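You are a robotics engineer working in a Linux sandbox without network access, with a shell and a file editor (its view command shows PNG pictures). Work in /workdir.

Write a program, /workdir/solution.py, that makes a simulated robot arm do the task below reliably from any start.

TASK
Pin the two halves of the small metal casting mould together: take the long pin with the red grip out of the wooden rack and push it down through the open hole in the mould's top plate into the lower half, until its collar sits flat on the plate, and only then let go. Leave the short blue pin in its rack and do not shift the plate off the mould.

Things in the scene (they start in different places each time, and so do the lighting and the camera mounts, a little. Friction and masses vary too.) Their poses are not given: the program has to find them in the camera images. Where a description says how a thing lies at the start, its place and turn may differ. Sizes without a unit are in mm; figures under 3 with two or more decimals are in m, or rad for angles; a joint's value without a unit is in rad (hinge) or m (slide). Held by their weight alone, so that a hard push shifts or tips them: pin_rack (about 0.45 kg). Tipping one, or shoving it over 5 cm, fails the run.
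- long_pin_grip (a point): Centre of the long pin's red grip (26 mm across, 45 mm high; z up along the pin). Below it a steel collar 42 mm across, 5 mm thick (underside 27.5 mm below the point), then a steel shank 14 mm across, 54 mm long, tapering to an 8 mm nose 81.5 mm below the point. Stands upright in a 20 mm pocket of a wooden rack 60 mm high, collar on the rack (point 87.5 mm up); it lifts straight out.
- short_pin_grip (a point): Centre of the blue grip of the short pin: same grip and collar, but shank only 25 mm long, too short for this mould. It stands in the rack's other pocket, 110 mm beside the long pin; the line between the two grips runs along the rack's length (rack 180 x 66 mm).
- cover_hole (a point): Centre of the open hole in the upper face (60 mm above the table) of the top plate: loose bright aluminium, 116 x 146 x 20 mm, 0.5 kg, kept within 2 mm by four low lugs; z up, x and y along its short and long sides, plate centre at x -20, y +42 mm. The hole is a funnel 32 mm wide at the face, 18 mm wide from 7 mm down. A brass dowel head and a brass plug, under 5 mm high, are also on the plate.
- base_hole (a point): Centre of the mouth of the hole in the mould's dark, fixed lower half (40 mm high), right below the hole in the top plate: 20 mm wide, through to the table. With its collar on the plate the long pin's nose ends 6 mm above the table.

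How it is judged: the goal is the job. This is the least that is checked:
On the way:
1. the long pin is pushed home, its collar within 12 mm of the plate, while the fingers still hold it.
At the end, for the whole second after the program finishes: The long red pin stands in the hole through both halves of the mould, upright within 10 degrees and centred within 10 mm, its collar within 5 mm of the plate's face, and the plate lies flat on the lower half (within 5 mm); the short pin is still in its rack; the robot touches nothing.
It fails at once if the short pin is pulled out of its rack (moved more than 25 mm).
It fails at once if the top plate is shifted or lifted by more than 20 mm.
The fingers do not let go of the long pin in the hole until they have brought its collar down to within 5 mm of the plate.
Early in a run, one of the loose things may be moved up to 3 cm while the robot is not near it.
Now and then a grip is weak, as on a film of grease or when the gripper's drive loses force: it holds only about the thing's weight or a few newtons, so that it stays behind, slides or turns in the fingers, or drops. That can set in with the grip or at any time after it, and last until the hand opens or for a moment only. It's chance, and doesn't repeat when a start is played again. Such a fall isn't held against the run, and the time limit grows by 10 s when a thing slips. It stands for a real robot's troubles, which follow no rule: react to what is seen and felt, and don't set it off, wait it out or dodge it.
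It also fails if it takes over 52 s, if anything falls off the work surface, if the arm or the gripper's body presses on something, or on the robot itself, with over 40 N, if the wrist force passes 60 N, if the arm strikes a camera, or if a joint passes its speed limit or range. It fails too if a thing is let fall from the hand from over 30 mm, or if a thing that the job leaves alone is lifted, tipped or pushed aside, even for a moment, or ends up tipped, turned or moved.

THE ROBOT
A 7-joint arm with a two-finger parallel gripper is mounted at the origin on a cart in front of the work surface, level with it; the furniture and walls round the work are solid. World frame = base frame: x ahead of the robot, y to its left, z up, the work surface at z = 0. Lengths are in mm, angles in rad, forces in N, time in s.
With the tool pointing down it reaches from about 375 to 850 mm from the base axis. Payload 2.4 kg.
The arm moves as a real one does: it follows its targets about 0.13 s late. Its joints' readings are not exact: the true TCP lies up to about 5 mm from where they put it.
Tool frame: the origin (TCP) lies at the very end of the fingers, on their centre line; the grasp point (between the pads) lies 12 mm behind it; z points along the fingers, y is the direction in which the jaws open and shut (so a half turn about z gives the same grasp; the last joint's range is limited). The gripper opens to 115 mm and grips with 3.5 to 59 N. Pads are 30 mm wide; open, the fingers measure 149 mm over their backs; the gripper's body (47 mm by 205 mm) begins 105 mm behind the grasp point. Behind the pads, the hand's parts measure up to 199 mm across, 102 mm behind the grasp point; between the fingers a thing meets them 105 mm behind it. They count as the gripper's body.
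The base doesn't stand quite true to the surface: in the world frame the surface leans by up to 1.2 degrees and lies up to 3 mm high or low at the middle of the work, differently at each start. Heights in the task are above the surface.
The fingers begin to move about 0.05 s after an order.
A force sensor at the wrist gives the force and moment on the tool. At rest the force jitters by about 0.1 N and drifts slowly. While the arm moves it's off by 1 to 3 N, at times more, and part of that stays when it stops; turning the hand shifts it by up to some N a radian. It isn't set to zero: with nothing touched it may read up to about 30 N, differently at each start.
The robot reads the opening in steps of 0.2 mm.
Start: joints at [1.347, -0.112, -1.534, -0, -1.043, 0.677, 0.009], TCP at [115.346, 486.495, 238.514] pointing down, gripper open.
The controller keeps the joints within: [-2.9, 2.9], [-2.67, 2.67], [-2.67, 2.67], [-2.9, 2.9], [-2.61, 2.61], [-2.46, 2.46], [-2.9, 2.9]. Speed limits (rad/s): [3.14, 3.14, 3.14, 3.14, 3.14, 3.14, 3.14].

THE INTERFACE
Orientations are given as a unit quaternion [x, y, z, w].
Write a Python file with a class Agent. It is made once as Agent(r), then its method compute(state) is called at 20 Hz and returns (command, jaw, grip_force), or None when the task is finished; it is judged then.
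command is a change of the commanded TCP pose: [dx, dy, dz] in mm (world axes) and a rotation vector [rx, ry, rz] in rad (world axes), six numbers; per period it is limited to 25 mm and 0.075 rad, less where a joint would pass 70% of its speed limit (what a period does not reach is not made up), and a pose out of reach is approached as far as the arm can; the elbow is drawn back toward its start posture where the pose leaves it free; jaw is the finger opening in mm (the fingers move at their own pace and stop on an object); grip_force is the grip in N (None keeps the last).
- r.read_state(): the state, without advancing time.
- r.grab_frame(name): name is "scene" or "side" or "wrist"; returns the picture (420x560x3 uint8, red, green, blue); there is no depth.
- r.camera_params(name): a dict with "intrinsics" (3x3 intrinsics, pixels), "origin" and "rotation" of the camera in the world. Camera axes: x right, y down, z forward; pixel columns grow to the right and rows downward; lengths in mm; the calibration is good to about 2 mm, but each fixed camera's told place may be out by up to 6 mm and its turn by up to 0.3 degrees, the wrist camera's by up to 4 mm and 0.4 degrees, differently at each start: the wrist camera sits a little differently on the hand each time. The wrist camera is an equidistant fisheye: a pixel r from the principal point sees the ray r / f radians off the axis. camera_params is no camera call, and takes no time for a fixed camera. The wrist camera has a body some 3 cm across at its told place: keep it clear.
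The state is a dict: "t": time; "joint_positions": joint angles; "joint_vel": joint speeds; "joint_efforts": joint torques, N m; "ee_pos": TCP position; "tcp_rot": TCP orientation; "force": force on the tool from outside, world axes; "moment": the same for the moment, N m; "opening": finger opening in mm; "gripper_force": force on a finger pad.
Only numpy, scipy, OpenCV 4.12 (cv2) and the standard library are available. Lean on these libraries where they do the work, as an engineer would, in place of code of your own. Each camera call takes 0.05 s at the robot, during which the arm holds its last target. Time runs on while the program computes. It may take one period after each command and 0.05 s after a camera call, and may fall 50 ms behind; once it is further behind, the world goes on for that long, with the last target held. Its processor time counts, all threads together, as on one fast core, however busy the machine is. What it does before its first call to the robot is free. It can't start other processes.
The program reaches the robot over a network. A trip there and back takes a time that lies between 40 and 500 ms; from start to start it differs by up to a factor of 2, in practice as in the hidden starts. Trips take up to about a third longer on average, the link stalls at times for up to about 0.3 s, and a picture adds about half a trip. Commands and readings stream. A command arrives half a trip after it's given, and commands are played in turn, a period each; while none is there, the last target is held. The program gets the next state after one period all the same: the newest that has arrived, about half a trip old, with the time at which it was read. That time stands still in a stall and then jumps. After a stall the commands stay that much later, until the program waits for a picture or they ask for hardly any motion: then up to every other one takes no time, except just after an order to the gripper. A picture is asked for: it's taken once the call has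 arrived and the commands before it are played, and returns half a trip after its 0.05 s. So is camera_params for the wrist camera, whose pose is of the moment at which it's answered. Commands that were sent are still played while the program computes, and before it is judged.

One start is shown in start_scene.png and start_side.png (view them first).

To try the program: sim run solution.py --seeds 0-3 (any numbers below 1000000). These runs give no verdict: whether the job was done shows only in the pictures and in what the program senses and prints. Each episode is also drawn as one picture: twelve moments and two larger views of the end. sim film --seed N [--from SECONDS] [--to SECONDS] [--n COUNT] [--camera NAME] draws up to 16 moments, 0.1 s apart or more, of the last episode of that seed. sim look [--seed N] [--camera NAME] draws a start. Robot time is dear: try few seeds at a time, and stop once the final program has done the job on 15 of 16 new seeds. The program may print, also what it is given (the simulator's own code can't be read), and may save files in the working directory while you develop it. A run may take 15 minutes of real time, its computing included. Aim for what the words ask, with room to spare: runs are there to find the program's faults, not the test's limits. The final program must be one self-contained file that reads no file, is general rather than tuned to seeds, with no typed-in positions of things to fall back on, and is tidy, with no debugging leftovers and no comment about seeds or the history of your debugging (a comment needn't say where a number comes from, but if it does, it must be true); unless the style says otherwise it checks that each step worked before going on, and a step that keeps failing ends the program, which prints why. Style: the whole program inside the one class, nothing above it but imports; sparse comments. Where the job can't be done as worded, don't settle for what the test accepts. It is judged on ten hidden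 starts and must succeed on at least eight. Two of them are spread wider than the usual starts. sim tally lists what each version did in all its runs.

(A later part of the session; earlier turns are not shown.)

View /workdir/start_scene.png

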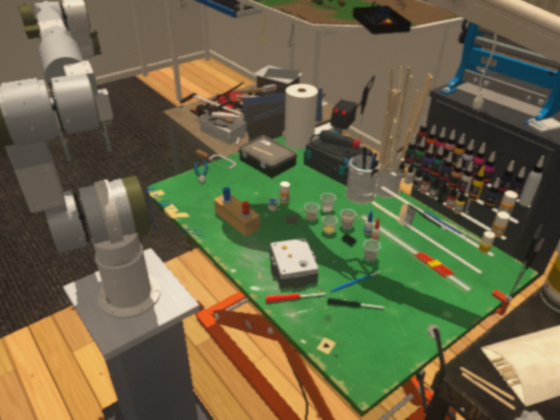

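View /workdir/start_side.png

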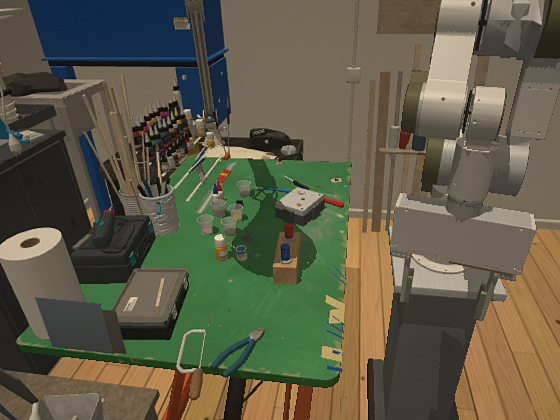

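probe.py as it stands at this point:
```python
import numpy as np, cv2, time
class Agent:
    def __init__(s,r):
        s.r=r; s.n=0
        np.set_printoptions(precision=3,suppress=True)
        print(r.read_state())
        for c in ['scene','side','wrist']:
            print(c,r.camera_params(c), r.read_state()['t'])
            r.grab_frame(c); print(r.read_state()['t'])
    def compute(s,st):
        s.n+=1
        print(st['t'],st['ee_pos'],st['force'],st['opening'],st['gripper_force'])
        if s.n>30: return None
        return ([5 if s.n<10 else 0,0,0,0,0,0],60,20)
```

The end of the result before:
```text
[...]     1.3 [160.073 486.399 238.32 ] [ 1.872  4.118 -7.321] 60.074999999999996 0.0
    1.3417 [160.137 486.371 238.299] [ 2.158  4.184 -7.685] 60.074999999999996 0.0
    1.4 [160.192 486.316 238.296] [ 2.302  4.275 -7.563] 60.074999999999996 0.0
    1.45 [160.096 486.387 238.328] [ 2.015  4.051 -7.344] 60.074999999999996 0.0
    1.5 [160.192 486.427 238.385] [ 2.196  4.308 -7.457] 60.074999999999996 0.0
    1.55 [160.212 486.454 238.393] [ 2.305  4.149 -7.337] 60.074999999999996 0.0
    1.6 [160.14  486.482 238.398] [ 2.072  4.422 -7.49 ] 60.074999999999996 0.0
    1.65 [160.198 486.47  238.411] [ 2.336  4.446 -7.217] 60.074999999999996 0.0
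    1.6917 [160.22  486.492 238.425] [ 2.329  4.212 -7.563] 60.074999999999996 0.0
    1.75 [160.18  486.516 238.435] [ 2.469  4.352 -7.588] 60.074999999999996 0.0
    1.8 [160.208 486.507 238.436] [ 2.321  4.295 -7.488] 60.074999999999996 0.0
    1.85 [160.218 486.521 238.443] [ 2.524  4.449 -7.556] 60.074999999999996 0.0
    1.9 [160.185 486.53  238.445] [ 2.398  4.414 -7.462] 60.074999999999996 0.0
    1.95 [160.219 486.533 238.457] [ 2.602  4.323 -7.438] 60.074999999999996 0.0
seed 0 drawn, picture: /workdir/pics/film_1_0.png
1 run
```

```bash
cd /workdir; cat > probe.py <<'E'
import numpy as np, cv2, time, pickle
from scipy.spatial.transform import Rotation as R
class Agent:
    def __init__(s,r):
        s.r=r; np.set_printoptions(precision=3,suppress=True)
        s.g=s.run(); s.log=[]; s.shots=[]; s.jaw=70
    def compute(s,st):
        s.st=st; s.log.append(st)
        c=next(s.g,None)
        if c is None:
            pickle.dump((s.shots,s.log),open('d/probe_%d.pk'%(time.time()*10),'wb')); return None
        return c,s.jaw,30
    def move(s,p,Q,v=400,w=1.0):
        p=np.array(p,float); d=p-s.p; rv=(Q*s.Q.inv()).as_rotvec()
        n=int(max(np.linalg.norm(d)/v,np.linalg.norm(rv)/w,.2)*1.5*20)+1
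        u=np.linspace(0,1,n+1); u=u*u*(3-2*u)
        for k in np.diff(u): yield np.r_[d*k,rv*k]
        s.p=p; s.Q=Q
        for i in range(10): yield np.zeros(6)
        print(s.st['t'],'err',s.st['ee_pos']-p,(R.from_quat(s.st['tcp_rot'])*Q.inv()).as_rotvec(),s.st['joint_positions'],s.st['force'])
    def shot(s,c='wrist'):
        im=s.r.grab_frame(c); s.shots.append((c,im,s.r.camera_params(c),s.r.read_state()))
    def run(s):
        s.shot('scene'); s.shot('side')
        for i in range(8): yield np.zeros(6)
        s.p=s.st['ee_pos'].copy(); s.Q=R.from_quat(s.st['tcp_rot'])
        D=R.from_matrix(np.diag([-1,1,-1.]))
        yield from s.move([400,250,330],D); s.shot()
        yield from s.move([470,30,330],D); s.shot(); s.shot('scene'); s.shot('side')
        yield from s.move([470,130,180],D); s.shot()
        yield from s.move([470,-70,180],D); s.shot()
        yield from s.move([470,0,280],D*R.from_rotvec([0,.5,0])); s.shot()
        yield from s.move([470,0,280],D*R.from_rotvec([.5,0,.6])); s.shot()
E
sim run probe.py --seeds 0-2
```

```text
seed 0: ran (13.12 s)
  peaks (forces smoothed over 0.04 s; joint_speed as a share of its limit): {'wrist_N': 2.87, 'joint_speed': 0.39}
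  printed:
    3.2 err [1.61  6.292 9.082] [-0.001 -0.019  0.001] [ 0.589 -0.174 -1.391 -0.012 -1.106  0.803  0.584] [ 2.946  3.315 -7.552]
    4.8 err [1.929 6.06  9.259] [-0.002 -0.02   0.   ] [ 0.089 -0.187 -1.401 -0.004 -1.11   0.797  0.088] [ 2.694  3.442 -7.598]
    6.4667 err [ 2.741  5.784 10.005] [-0.    -0.021 -0.001] [ 0.295 -0.148 -1.661 -0.006 -1.027  0.583  0.296] [ 2.746  3.351 -7.325]
    7.9667 err [2.099 6.672 8.753] [-0.002 -0.02   0.002] [-0.125 -0.192 -1.699  0.001 -1.046  0.569 -0.126] [ 2.902  3.616 -7.48 ]
    9.45 err [2.259 5.175 7.151] [-0.001 -0.016 -0.001] [ 0.014  0.343 -1.031  0.007 -1.066  1.184  0.018] [ 2.815  3.525 -7.908]
    11.6 err [ 2.3    6.244 10.817] [-0.009 -0.017  0.008] [ 0.421  0.053 -1.381 -0.418 -1.096  0.906  0.91 ] [ 2.422  2.999 -7.476]
seed 1: ran (13.7 s)
  peaks (forces smoothed over 0.04 s; joint_speed as a share of its limit): {'wrist_N': 3.01, 'joint_speed': 0.39}
  printed:
    3.2667 err [0.144 1.574 2.959] [-0.001 -0.008  0.   ] [ 0.576 -0.177 -1.404 -0.005 -1.109  0.798  0.573] [-0.17  -3.884 -1.877]
    4.9417 err [0.259 1.845 3.175] [-0.    -0.008  0.   ] [ 0.078 -0.182 -1.409 -0.001 -1.111  0.796  0.077] [ 0.117 -3.904 -1.558]
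    6.775 err [0.946 1.974 3.945] [ 0.002 -0.009 -0.001] [ 0.283 -0.142 -1.666 -0.    -1.026  0.582  0.284] [-0.042 -3.995 -1.885]
    8.3417 err [0.42  2.136 2.613] [-0.001 -0.008  0.002] [-0.134 -0.18  -1.7    0.    -1.042  0.57  -0.136] [ 0.044 -4.156 -1.769]
    9.9083 err [0.924 0.752 0.791] [ 0.    -0.006 -0.002] [ 0.007  0.351 -1.038  0.005 -1.065  1.182  0.01 ] [-0.118 -4.112 -2.375]
    12.0833 err [0.667 2.021 4.666] [-0.002 -0.009  0.003] [ 0.407  0.052 -1.391 -0.41  -1.096  0.899  0.904] [ 0.145 -3.891 -2.058]
seed 2: ran (13.52 s)
  peaks (forces smoothed over 0.04 s; joint_speed as a share of its limit): {'wrist_N': 2.8, 'joint_speed': 0.39}
  printed:
    3.25 err [0.853 5.94  8.704] [ 0.    -0.018  0.001] [ 0.588 -0.176 -1.394 -0.011 -1.107  0.801  0.584] [-0.415 -2.081 -6.662]
    4.9 err [1.041 5.968 8.894] [-0.    -0.019  0.   ] [ 0.087 -0.188 -1.403 -0.002 -1.111  0.797  0.086] [-0.203 -1.803 -6.528]
    6.675 err [1.902 5.603 9.705] [ 0.001 -0.02  -0.001] [ 0.293 -0.15  -1.663 -0.004 -1.027  0.582  0.294] [-0.777 -1.833 -6.823]
    8.2333 err [1.242 6.545 8.352] [-0.    -0.019  0.002] [-0.127 -0.193 -1.701  0.002 -1.046  0.569 -0.128] [-0.514 -1.726 -6.295]
    9.7833 err [1.47  5.027 6.75 ] [ 0.    -0.016 -0.001] [ 0.012  0.342 -1.034  0.009 -1.067  1.183  0.018] [-0.593 -2.088 -6.736]
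    11.925 err [ 1.448  6.152 10.409] [-0.007 -0.017  0.008] [ 0.421  0.05  -1.384 -0.416 -1.097  0.905  0.91 ] [-0.158 -1.899 -6.136]
seed 0 drawn, picture: /workdir/pics/film_4_0.png
seed 1 drawn, picture: /workdir/pics/film_4_1.png
seed 2 drawn, picture: /workdir/pics/film_4_2.png
3 run
```

```bash
cd /workdir; cat > v.py <<'E'
import pickle,glob,cv2,numpy as np
rows=[]
for f in sorted(glob.glob('d/probe*')):
    sh,log=pickle.load(open(f,'rb'))
    rows.append(np.hstack([sh[i][1] for i in (3,6,7)]))
cv2.imwrite('m.png',np.vstack(rows)[...,::-1])
E
python3 v.py
```

View /workdir/m.png

View /workdir/pics/film_4_0.png

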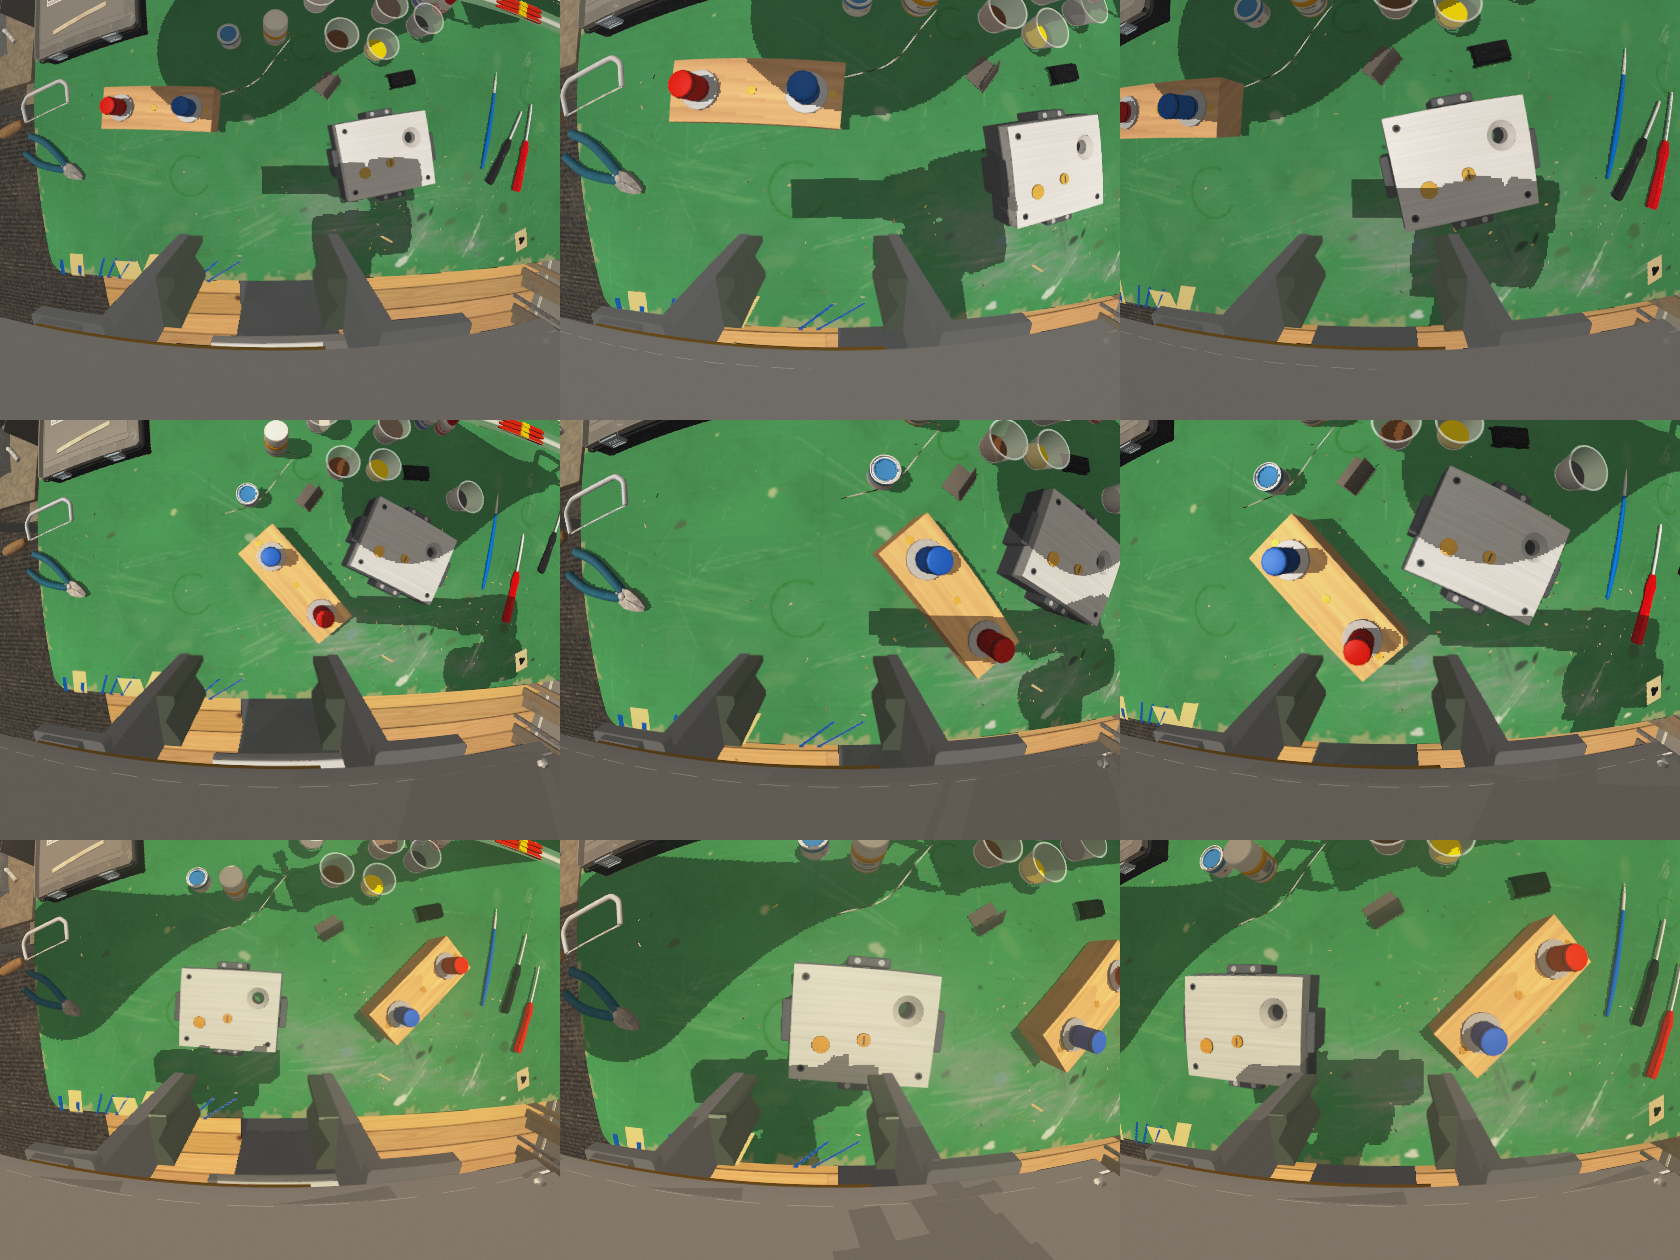

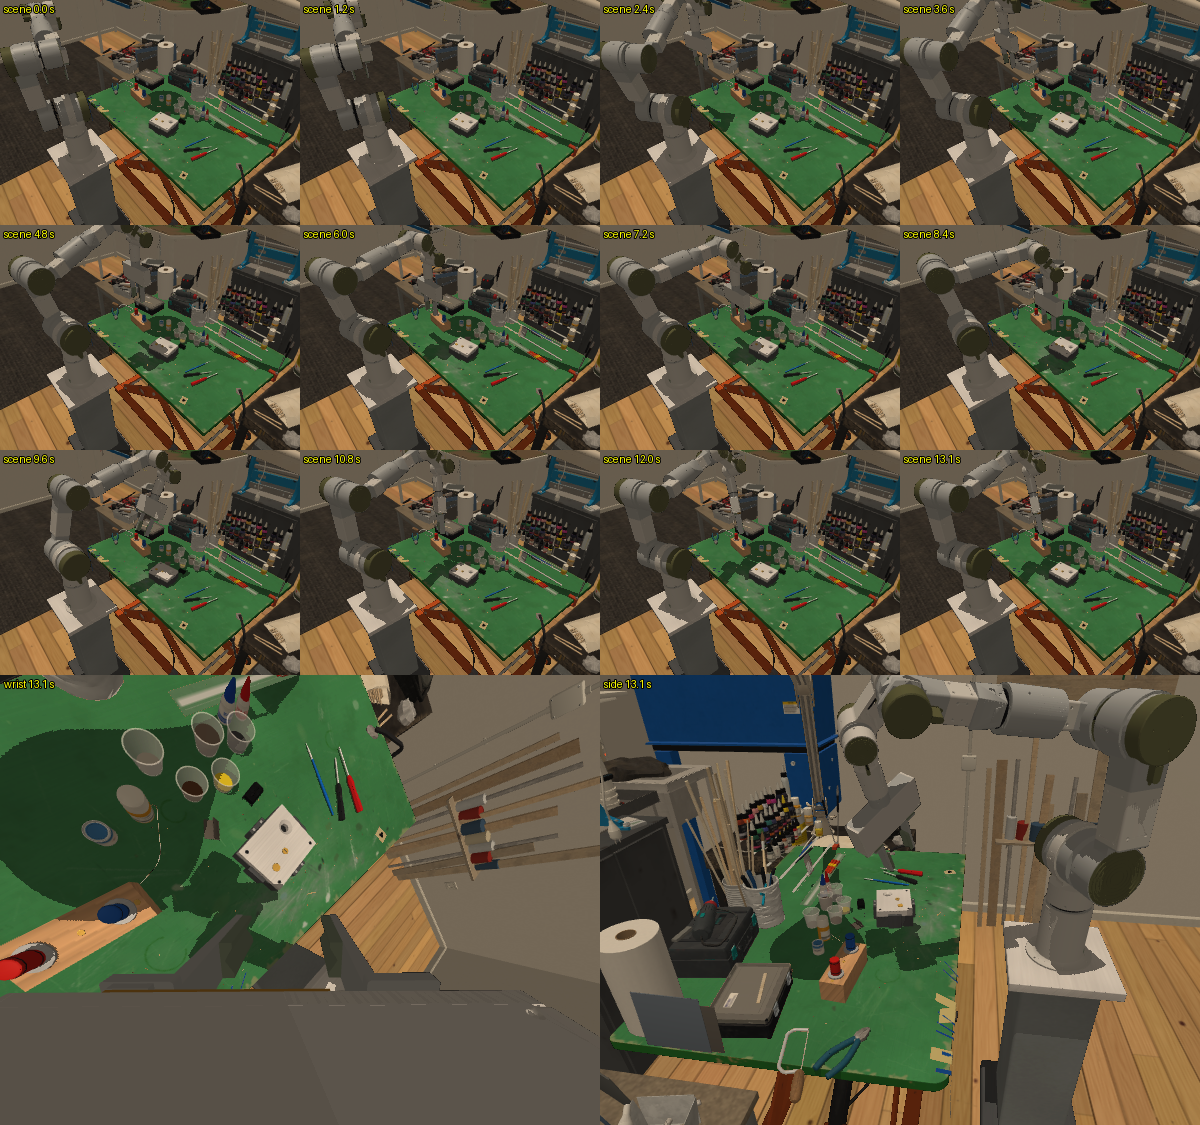

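```bash
cd /workdir; cat > v.py <<'E'
import pickle,glob,cv2,numpy as np
from scipy.spatial.transform import Rotation as R
np.set_printoptions(precision=3,suppress=True)
def proj(c,P):
    q=(P-c['origin'])@R.from_quat(c['rotation']).as_matrix(); K=c['intrinsics']
    r=np.hypot(q[...,0],q[...,1])+1e-9; k=np.arctan2(r,q[...,2])/r*K[0,0]
    return np.stack([q[...,0]*k+K[0,2],q[...,1]*k+K[1,2]],-1).astype('f4')
rows=[]
for f in sorted(glob.glob('d/probe*')):
    sh,log=pickle.load(open(f,'rb'))
    row=[]
    for i in (3,6,7):
        _,im,c,st=sh[i]
        T=R.from_quat(st['tcp_rot']); print(T.inv().apply(c['origin']-st['ee_pos']),(T.inv()*R.from_quat(c['rotation'])).as_euler('ZXY',degrees=True))
        X,Y=np.meshgrid(np.arange(700,300,-1.),np.arange(350,-300,-1.),indexing='ij')
        row.append(cv2.remap(im,proj(c,np.dstack([X,Y,X*0+60])),None,cv2.INTER_CUBIC))
    rows.append(np.hstack(row))
cv2.imwrite('m.png',np.vstack(rows)[...,::-1])
Z=[]
for f,(i,x,y,x2,y2) in zip(sorted(glob.glob('d/probe*')),[(7,330,90,100,50),(7,360,80,200,170),(7,110,130,400,80)]):
    sh,log=pickle.load(open(f,'rb')); im=sh[i][1]
    Z.append(cv2.resize(im[y:y+100,x:x+100],None,fx=5,fy=5,interpolation=cv2.INTER_NEAREST))
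    Z.append(cv2.resize((sh[6][1] if len(Z)==1 else im)[y2:y2+100,x2:x2+100],None,fx=5,fy=5,interpolation=cv2.INTER_NEAREST))
cv2.imwrite('m2.png',np.vstack([np.hstack(Z[::2]),np.hstack(Z[1::2])])[...,::-1])
E
python3 v.py
```

View /workdir/m.png

View /workdir/m2.png

```text
[ -74.762  -14.624 -193.268] [-90.036 -14.038  -0.014]
[ -74.764  -14.633 -193.285] [-90.035 -14.036  -0.014]
[ -74.769  -14.607 -193.27 ] [-90.038 -14.036  -0.014]
[ -74.76   -14.636 -193.276] [-90.035 -14.037  -0.014]
[ -74.766  -14.648 -193.288] [-90.034 -14.037  -0.015]
[ -74.76   -14.623 -193.271] [-90.037 -14.037  -0.014]
[ -74.762  -14.634 -193.273] [-90.035 -14.037  -0.014]
[ -74.761  -14.627 -193.275] [-90.036 -14.037  -0.015]
[ -74.769  -14.629 -193.287] [-90.036 -14.035  -0.014]
```

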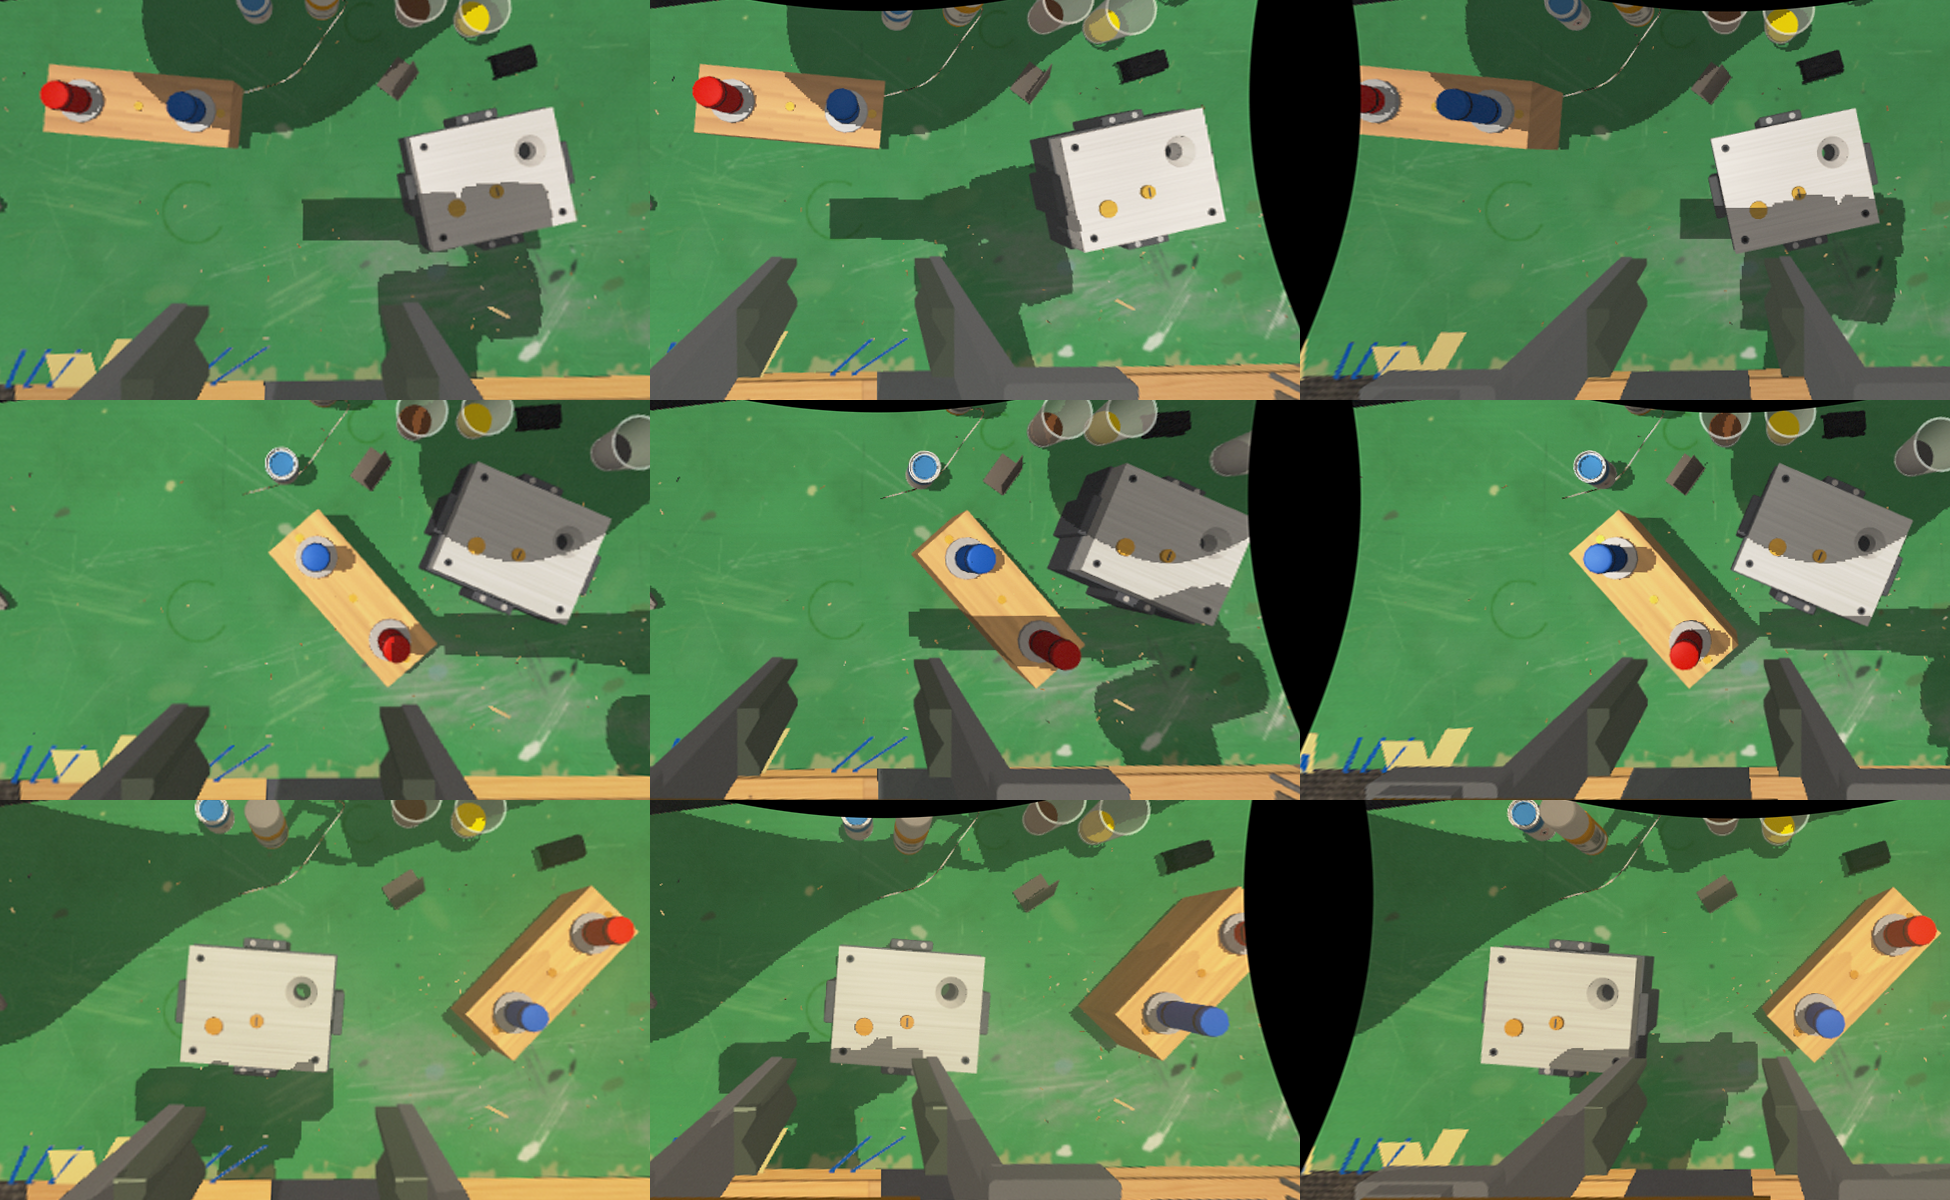

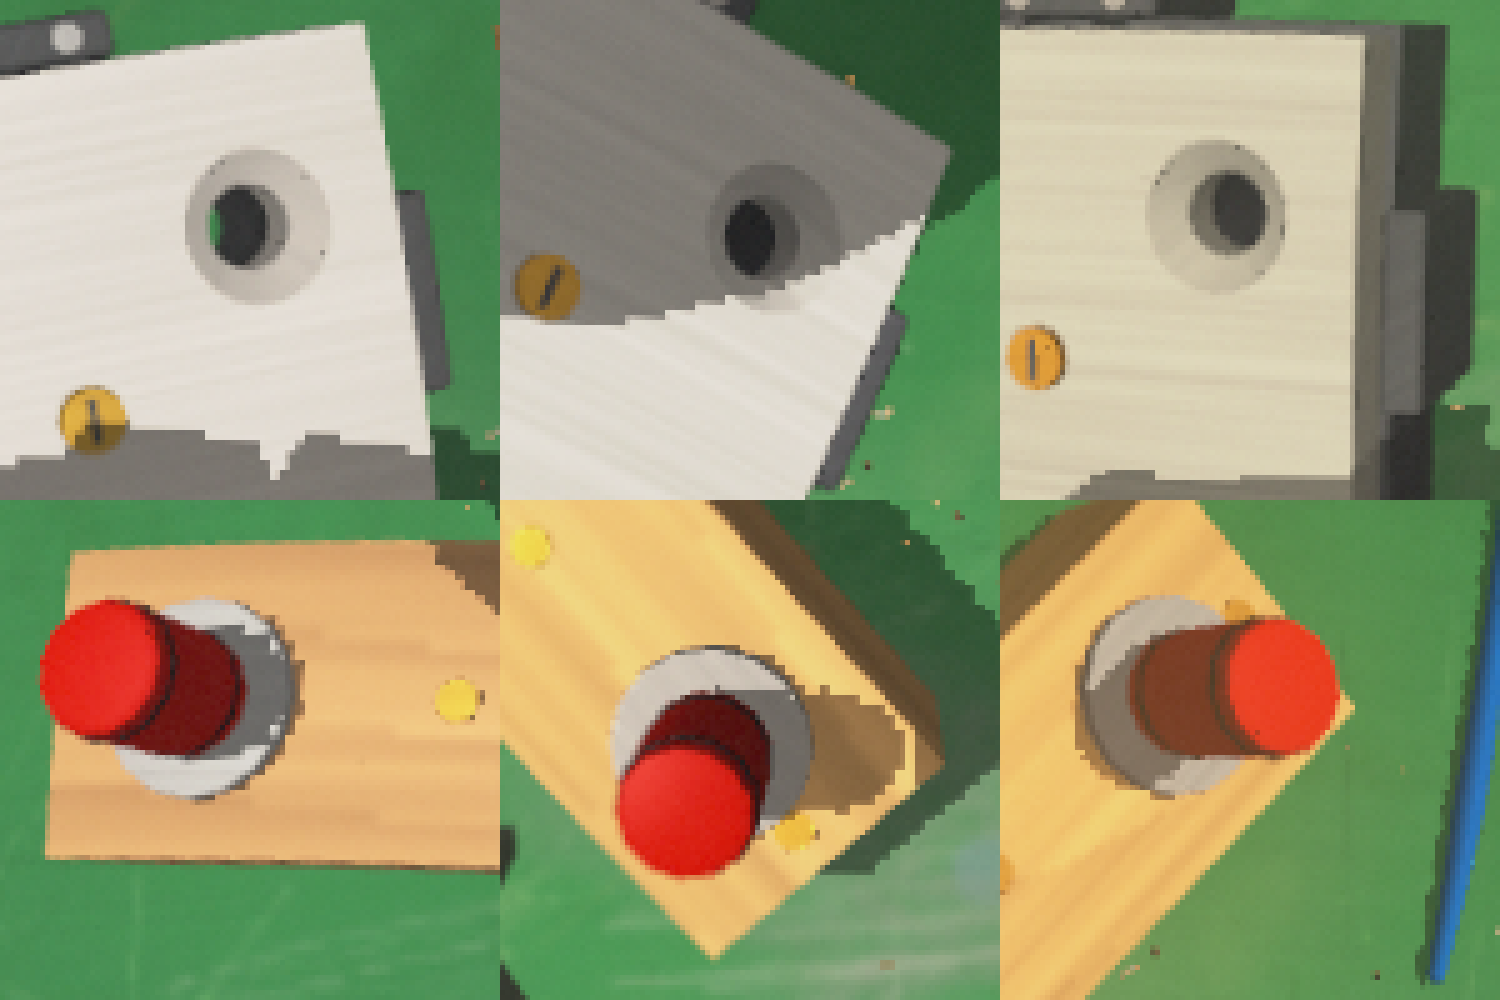

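```bash
cd /workdir; for s in 1 2 3; do sim look --seed $s --camera wrist; done; cat > v.py <<'E'
import pickle,glob,cv2,numpy as np
Z=[]
for i in (7,8,9,10):
    im=cv2.imread(f'pics/look_{i}.png'); Z.append(cv2.resize(im[215:345,60:470],None,fx=4,fy=4,interpolation=cv2.INTER_NEAREST)[:380])
sh,log=pickle.load(open(sorted(glob.glob('d/probe*'))[2],'rb'))
Z.append(cv2.resize(sh[7][1][215:345,60:470,::-1],None,fx=4,fy=4,interpolation=cv2.INTER_NEAREST))
cv2.imwrite('m.png',np.vstack(Z))
E
python3 v.py
```

View /workdir/m.png

```text
picture: /workdir/pics/look_8.png
picture: /workdir/pics/look_9.png
picture: /workdir/pics/look_10.png
```

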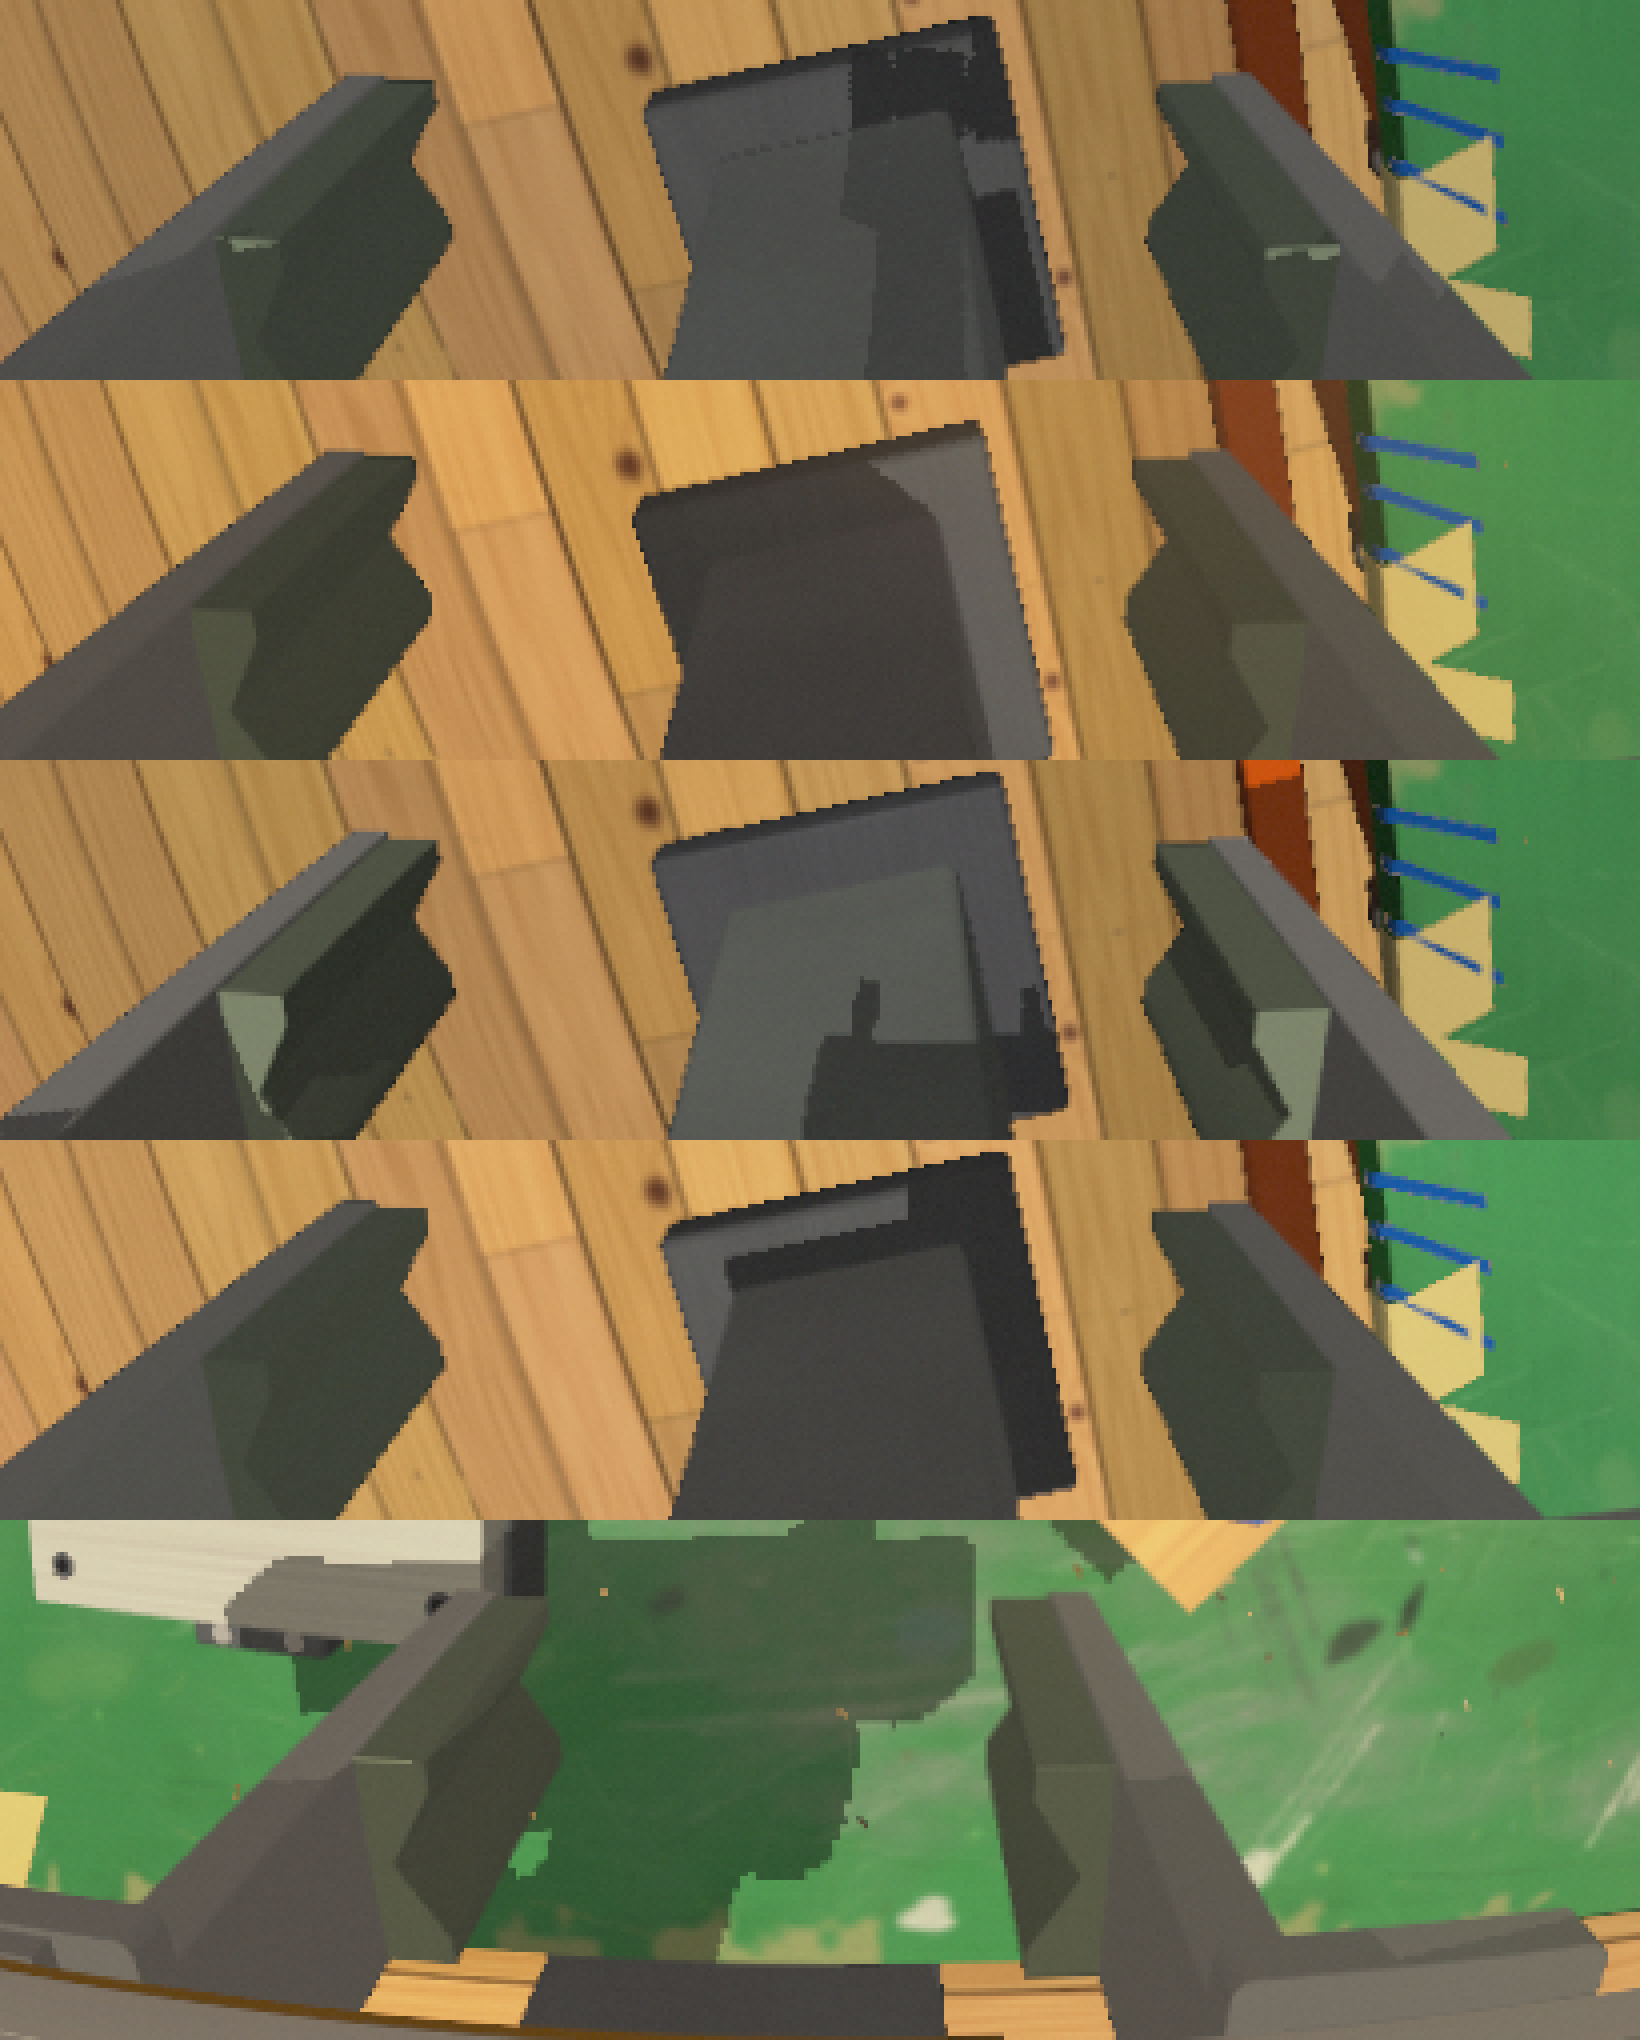

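```bash
cd /workdir; cat > v.py <<'E'
import pickle,glob,cv2,numpy as np
from scipy.spatial.transform import Rotation as R
np.set_printoptions(precision=2,suppress=True)
for f in sorted(glob.glob('d/probe*')):
    sh,log=pickle.load(open(f,'rb')); print(sh[3][2]['intrinsics'].ravel(), sh[3][3]['opening'])
K=sh[3][2]['intrinsics']
M=R.from_euler('ZXY',[-90.036,-14.037,-.014],degrees=True); o=np.array([-74.76,-14.63,-193.27])
def bp(u,v,ax=2,val=0):
    d=np.array([60+u/4-.5,215+v/4-.5])-K[:2,2]; r=np.linalg.norm(d); a=r/K[0,0]
    w=M.apply(np.r_[d/r*np.sin(a),np.cos(a)]); return o+w*(val-o[ax])/w[ax]
for k,P in enumerate([[(346,76),(384,80),(436,80),(437,100),(413,161),(453,234),(1250,74),(1158,85),(1187,163),(1145,238)],
 [(326,452),(362,456),(416,457),(417,477),(391,534),(433,607),(1225,452),(1133,459),(1165,540),(1125,615)],
 [(354,832),(386,839),(436,841),(440,858),(415,915),(456,992),(1246,836),(1158,845),(1183,925),(1141,1000)],
 [(345,1201),(376,1207),(428,1209),(429,1230),(403,1290),(445,1362),(1245,1204),(1153,1212),(1184,1292),(1141,1365)]]):
    print([bp(u,v-380*k)[:2] for u,v in P])
print(bp(282,996-760,0,-15),bp(220,993-760,0,-15),bp(1255,1011-760,0,-15))
E
python3 v.py
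```

```text
[325.19   0.   279.4    0.   325.19 210.43   0.     0.     1.  ] 69.975
[325.19   0.   279.4    0.   325.19 210.43   0.     0.     1.  ] 69.975
[325.19   0.   279.4    0.   325.19 210.43   0.     0.     1.  ] 69.975
[array([-10.61,  73.85]), array([-10.06,  66.94]), array([-10.23,  57.62]), array([-6.78, 57.8 ]), array([ 4.15, 63.36]), array([17.35, 57.7 ]), array([-11.54, -74.09]), array([ -9.87, -58.89]), array([  3.62, -64.69]), array([ 16.96, -58.61])]
[array([-11.24,  77.51]), array([-10.67,  70.88]), array([-10.68,  61.11]), array([-7.22, 61.31]), array([ 3.03, 67.25]), array([16.2 , 61.22]), array([-11.93, -69.84]), array([-10.91, -54.74]), array([  3.01, -60.94]), array([ 16.31, -55.17])]
[array([-11.34,  72.28]), array([-10.24,  66.55]), array([-10.06,  57.63]), array([-7.14, 57.23]), array([ 3.06, 62.86]), array([16.95, 57.11]), array([-11.21, -73.44]), array([ -9.87, -58.89]), array([  3.96, -64.04]), array([ 17.31, -57.95])]
[array([-13.22,  73.71]), array([-12.28,  68.13]), array([-12.09,  58.84]), array([-8.48, 59.04]), array([ 2.23, 64.95]), array([15.16, 58.89]), array([-13.23, -73.1 ]), array([-12.05, -57.93]), array([  1.68, -64.03]), array([ 14.55, -57.75])]
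[-15.    52.24 -70.81] [-15.    60.28 -71.16] [-15.   -54.6  -71.47]
```

```bash
cd /workdir; cat > v.py <<'E'
import pickle,glob,cv2,numpy as np
from scipy.spatial.transform import Rotation as R
np.set_printoptions(precision=2,suppress=True)
sh,log=pickle.load(open(sorted(glob.glob('d/probe*'))[0],'rb'))
for s in log[:150]: print(round(s['t'],2),s['ee_pos'],s['force'],np.abs(s['joint_vel']).max().round(3))
E
python3 v.py; python3 -c "import matplotlib"
```

```text
0.0 [113.4  480.91 229.95] [ 2.35  4.24 -7.09] 0.029
0.3 [113.32 480.73 229.68] [ 1.81  3.95 -7.27] 0.016
0.35 [113.4  481.05 230.1 ] [ 2.01  4.26 -6.79] 0.003
0.4 [113.28 480.66 229.61] [ 1.58  3.79 -7.18] 0.014
0.45 [113.23 480.42 229.3 ] [ 2.16  3.58 -7.83] 0.004
0.5 [113.31 480.79 229.76] [ 2.03  3.95 -7.25] 0.012
0.55 [113.36 480.93 229.96] [ 2.05  4.01 -7.53] 0.003
0.6 [113.29 480.62 229.55] [ 1.83  3.81 -7.88] 0.008
0.65 [113.24 480.53 229.42] [ 2.07  4.06 -7.9 ] 0.006
0.7 [113.33 480.82 229.79] [ 1.75  4.05 -7.46] 0.009
0.75 [113.35 480.85 229.86] [ 1.94  4.03 -7.12] 0.005
0.8 [113.27 480.61 229.54] [ 1.83  4.26 -7.82] 0.006
0.85 [113.27 480.61 229.52] [ 2.13  3.79 -7.7 ] 0.043
0.9 [113.75 480.66 229.99] [ 0.98  4.46 -8.25] 0.077
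0.95 [115.82 480.08 231.49] [ 1.1   3.22 -8.93] 0.116
1.0 [119.   479.5  234.31] [ 2.18  5.22 -8.62] 0.152
1.05 [122.83 477.66 237.64] [ 1.55  4.8  -7.19] 0.191
1.1 [127.62 475.16 241.1 ] [ 1.66  4.47 -8.08] 0.231
1.15 [133.55 472.16 244.89] [ 2.53  4.6  -7.5 ] 0.268
1.2 [140.28 468.46 248.52] [ 3.37  6.2  -7.58] 0.302
1.25 [147.18 463.35 251.27] [ 1.59  4.8  -7.02] 0.334
1.3 [154.25 457.22 253.58] [-0.01  3.99 -8.  ] 0.364
1.34 [160.55 451.95 255.68] [ 1.01  5.18 -9.69] 0.388
1.4 [170.09 444.45 259.09] [ 2.11  6.73 -8.44] 0.421
1.45 [178.79 437.6  262.24] [ 2.07  2.52 -7.62] 0.45
1.5 [187.83 430.39 265.48] [ 2.89  6.   -7.63] 0.475
1.55 [197.22 422.86 268.83] [ 1.87  5.57 -7.03] 0.497
1.6 [206.95 415.11 272.24] [ 2.48  5.97 -6.56] 0.519
1.65 [216.81 406.9  275.33] [ 2.98  5.56 -5.33] 0.537
1.69 [224.97 399.59 277.44] [ 2.48  3.5  -8.08] 0.552
1.75 [236.3  388.91 280.06] [ 2.19  5.37 -8.44] 0.564
1.8 [246.33 380.15 282.98] [ 1.07  4.92 -8.54] 0.573
1.85 [256.85 371.87 286.72] [ 3.71  3.4  -8.4 ] 0.58
1.9 [267.42 363.65 290.61] [ 3.59  3.47 -7.28] 0.582
1.95 [277.84 355.31 294.34] [ 5.08  3.85 -8.43] 0.58
2.0 [288.09 347.   297.95] [ 3.    3.67 -7.24] 0.574
2.05 [298.14 338.73 301.85] [ 5.23  4.31 -7.44] 0.563
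2.1 [308.05 330.62 306.5 ] [ 2.21  3.77 -6.07] 0.548
2.15 [317.96 322.95 311.15] [ 1.8   5.01 -7.69] 0.534
2.2 [327.23 315.13 314.74] [ 1.06  2.95 -6.72] 0.512
2.25 [335.73 307.31 317.63] [ 3.77  3.4  -5.84] 0.492
2.3 [343.87 299.85 320.41] [ 2.94  5.28 -6.18] 0.463
2.35 [351.57 292.72 323.14] [ 3.01  3.43 -8.29] 0.434
2.4 [359.25 286.41 325.82] [ 3.02  3.12 -8.62] 0.405
2.45 [366.52 280.67 328.35] [ 2.89  4.64 -7.87] 0.371
2.5 [373.14 275.31 330.67] [ 2.38  3.12 -8.07] 0.334
2.54 [378.15 271.22 332.41] [ 0.96  2.96 -6.93] 0.304
2.6 [384.42 266.19 334.6 ] [ 2.42  1.94 -7.64] 0.255
2.65 [389.44 262.91 336.24] [ 3.72  3.02 -7.01] 0.212
2.7 [393.73 260.34 337.42] [ 3.07  3.99 -8.21] 0.17
2.75 [396.9  258.29 338.11] [ 3.76  4.02 -8.36] 0.124
2.8 [399.1  256.89 338.51] [ 3.89  3.14 -8.22] 0.076
2.85 [400.34 256.21 338.71] [ 3.22  2.59 -7.13] 0.037
2.9 [400.89 256.01 338.81] [ 3.2   3.04 -7.32] 0.022
2.95 [401.14 255.99 338.88] [ 3.07  3.46 -7.35] 0.01
3.0 [401.29 256.05 338.97] [ 2.82  2.99 -7.38] 0.006
3.05 [401.4  256.16 339.04] [ 2.99  3.36 -7.4 ] 0.006
3.1 [401.49 256.21 339.07] [ 3.19  3.74 -7.48] 0.003
3.15 [401.55 256.25 339.07] [ 3.17  3.41 -7.82] 0.005
3.2 [401.61 256.29 339.08] [ 2.95  3.31 -7.55] 0.003
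3.45 [402.03 255.95 339.08] [ 2.87  3.37 -7.46] 0.002
3.5 [402.06 255.94 339.08] [ 2.92  3.6  -7.51] 0.003
3.55 [402.15 255.78 339.08] [ 2.67  3.66 -7.83] 0.031
3.6 [402.96 254.53 339.1 ] [ 1.51  4.8  -8.42] 0.147
3.65 [405.19 251.03 339.13] [ 1.53  4.87 -8.39] 0.255
3.7 [408.44 244.49 339.32] [ 2.89  4.56 -7.14] 0.364
3.75 [411.4  234.52 339.73] [ 2.35  4.79 -7.8 ] 0.478
3.8 [415.15 222.15 340.04] [ 3.07  3.7  -6.35] 0.584
3.85 [419.98 207.88 340.24] [ 4.21  3.99 -6.99] 0.675
3.9 [425.23 191.87 340.43] [ 3.12  3.22 -9.35] 0.744
3.95 [430.8  174.6  340.63] [ 2.74  4.93 -8.34] 0.798
4.0 [436.58 156.54 340.8 ] [ 1.05  4.76 -7.81] 0.824
4.04 [441.42 141.2  340.88] [ 2.63  3.1  -5.95] 0.832
4.1 [447.96 119.88 340.85] [ 4.33  2.16 -7.12] 0.818
4.15 [451.98 102.16 340.53] [ 3.69  0.95 -8.41] 0.771
4.2 [455.73  85.65 340.35] [ 4.28  1.05 -5.73] 0.707
4.25 [459.57  70.76 339.79] [ 2.9   0.77 -6.31] 0.626
4.3 [463.57  57.97 339.28] [ 3.62  1.63 -6.95] 0.523
4.35 [467.11  47.59 339.08] [ 3.43  1.01 -8.85] 0.402
4.4 [469.67  40.01 338.99] [ 2.39  2.23 -7.45] 0.265
4.45 [470.83  35.94 338.87] [ 3.74  2.31 -8.15] 0.15
4.5 [471.19  35.02 338.84] [ 3.16  2.92 -7.5 ] 0.081
4.55 [471.46  35.21 339.  ] [ 3.29  3.77 -7.44] 0.044
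4.6 [471.67  35.47 339.21] [ 3.14  3.55 -7.31] 0.023
4.65 [471.79  35.78 339.33] [ 2.95  3.59 -7.43] 0.013
4.7 [471.87  35.88 339.37] [ 2.59  3.43 -7.29] 0.007
4.75 [471.9   35.93 339.32] [ 2.65  3.08 -7.12] 0.004
4.8 [471.93  36.06 339.26] [ 2.69  3.44 -7.6 ] 0.003
5.32 [472.09  36.08 339.1 ] [ 2.64  3.27 -7.58] 0.003
5.36 [472.1   36.06 339.09] [ 2.65  3.49 -7.3 ] 0.002
5.42 [472.14  36.03 339.09] [ 2.57  3.52 -7.76] 0.006
5.47 [472.46  36.05 338.96] [ 1.98  2.7  -6.05] 0.113
5.52 [473.81  37.82 336.27] [ 1.51  0.14 -3.23] 0.217
5.57 [475.08  43.34 328.3 ] [ 2.71  1.63 -3.77] 0.401
5.62 [474.35  50.09 316.13] [ 2.05  3.65 -6.53] 0.495
5.67 [473.57  58.19 302.84] [ 4.27  2.77 -5.71] 0.529
5.72 [473.65  67.87 289.11] [ 3.64  0.5  -5.31] 0.552
5.77 [473.73  78.13 274.8 ] [ 4.54  1.69 -6.75] 0.558
5.82 [473.51  88.68 260.41] [ 2.67  1.73 -6.35] 0.519
5.87 [473.63  99.21 245.72] [ 3.52  1.5  -7.01] 0.483
5.92 [473.23 108.99 230.96] [ 4.03  2.91 -6.49] 0.433
5.97 [472.36 117.65 217.43] [ 5.08  4.11 -6.09] 0.357
6.02 [471.6  124.8  206.15] [ 2.64  4.76 -8.04] 0.269
6.07 [471.07 130.15 197.73] [ 2.76  5.57 -8.56] 0.178
6.12 [470.68 133.43 192.67] [ 2.27  4.76 -9.17] 0.096
6.17 [471.   134.97 190.79] [ 2.07  3.77 -7.98] 0.052
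6.22 [472.17 135.48 190.81] [ 2.84  2.45 -7.25] 0.033
6.27 [473.15 135.66 191.15] [ 2.56  2.92 -7.25] 0.019
6.32 [473.4  135.75 190.97] [ 2.85  3.19 -7.18] 0.013
6.37 [472.98 135.72 190.48] [ 2.64  3.19 -7.69] 0.016
6.42 [472.77 135.73 190.17] [ 2.66  3.51 -7.79] 0.008
6.47 [472.74 135.78 190.01] [ 2.75  3.35 -7.33] 0.006
6.72 [472.33 135.97 189.45] [ 2.87  3.37 -7.34] 0.002
6.77 [472.29 135.99 189.38] [ 2.85  3.44 -7.45] 0.003
6.82 [472.3  135.96 189.3 ] [ 3.01  3.49 -7.4 ] 0.012
6.87 [472.2  135.76 188.82] [ 2.64  5.43 -6.35] 0.153
6.92 [472.45 132.23 187.6 ] [ 1.48  6.35 -6.38] 0.266
6.97 [472.68 123.89 186.58] [ 3.05  4.6  -7.76] 0.382
7.02 [472.7 113.  186.6] [ 2.3   4.45 -6.98] 0.491
7.07 [473.2   99.69 187.01] [ 2.1   4.57 -6.35] 0.596
7.12 [473.66  83.87 187.31] [ 2.11  5.55 -6.08] 0.68
7.17 [473.85  66.62 187.5 ] [ 3.1   6.39 -4.25] 0.735
7.22 [474.    48.34 187.65] [ 2.14  5.26 -7.72] 0.776
7.27 [474.14  29.59 187.78] [ 1.75  4.8  -7.81] 0.784
7.32 [474.16  11.08 187.85] [ 3.89  4.22 -7.12] 0.765
7.37 [474.09  -6.67 187.86] [ 3.85  2.96 -6.83] 0.721
7.42 [473.8  -22.8  187.75] [ 1.96  3.11 -6.63] 0.648
7.46 [472.66 -34.66 187.67] [ 2.18  4.23 -7.33] 0.569
7.52 [471.77 -48.37 187.65] [ 3.21  2.1  -7.12] 0.428
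7.57 [470.62 -56.79 187.02] [ 3.1   2.19 -8.33] 0.285
7.62 [469.76 -61.35 186.34] [ 2.33  1.9  -8.5 ] 0.162
7.67 [470.14 -62.74 186.53] [ 2.53  3.18 -8.38] 0.087
7.72 [470.81 -63.05 187.25] [ 2.94  3.9  -7.72] 0.047
7.77 [471.47 -63.21 187.9 ] [ 2.97  3.75 -7.46] 0.024
7.82 [471.82 -63.22 188.3 ] [ 3.12  4.03 -7.62] 0.016
7.87 [472.12 -63.22 188.54] [ 3.2   3.67 -7.26] 0.011
7.92 [472.26 -63.26 188.68] [ 3.1   4.15 -7.34] 0.011
7.97 [472.1  -63.33 188.75] [ 2.9   3.62 -7.48] 0.014
8.22 [472.18 -63.86 189.  ] [ 2.89  3.64 -7.29] 0.004
8.27 [472.14 -63.93 189.02] [ 3.12  3.71 -7.51] 0.007
8.32 [471.82 -63.84 189.24] [ 2.61  3.38 -7.63] 0.079
8.37 [471.28 -63.65 190.33] [ 1.72  2.45 -8.41] 0.215
8.42 [471.42 -62.85 192.93] [ 1.09  1.65 -7.74] 0.416
8.47 [472.6  -59.47 197.13] [ 1.55  2.73 -8.29] 0.621
8.52 [473.01 -55.62 202.64] [ 1.42  4.55 -7.95] 0.807
8.57 [473.12 -51.41 209.22] [ 3.3   2.04 -9.45] 0.963
8.61 [473.45 -47.05 215.36] [ 2.36  1.06 -9.89] 1.07
8.67 [474.05 -40.16 224.78] [ 2.8   1.65 -9.34] 1.171
8.72 [474.53 -33.94 233.24] [ 3.14  2.76 -5.43] 1.216
8.77 [474.96 -27.84 241.77] [ 5.45  3.53 -7.99] 1.219
Traceback (most recent call last):
  File "<string>", line 1, in <module>
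    import matplotlib
ModuleNotFoundError: No module named 'matplotlib'
```

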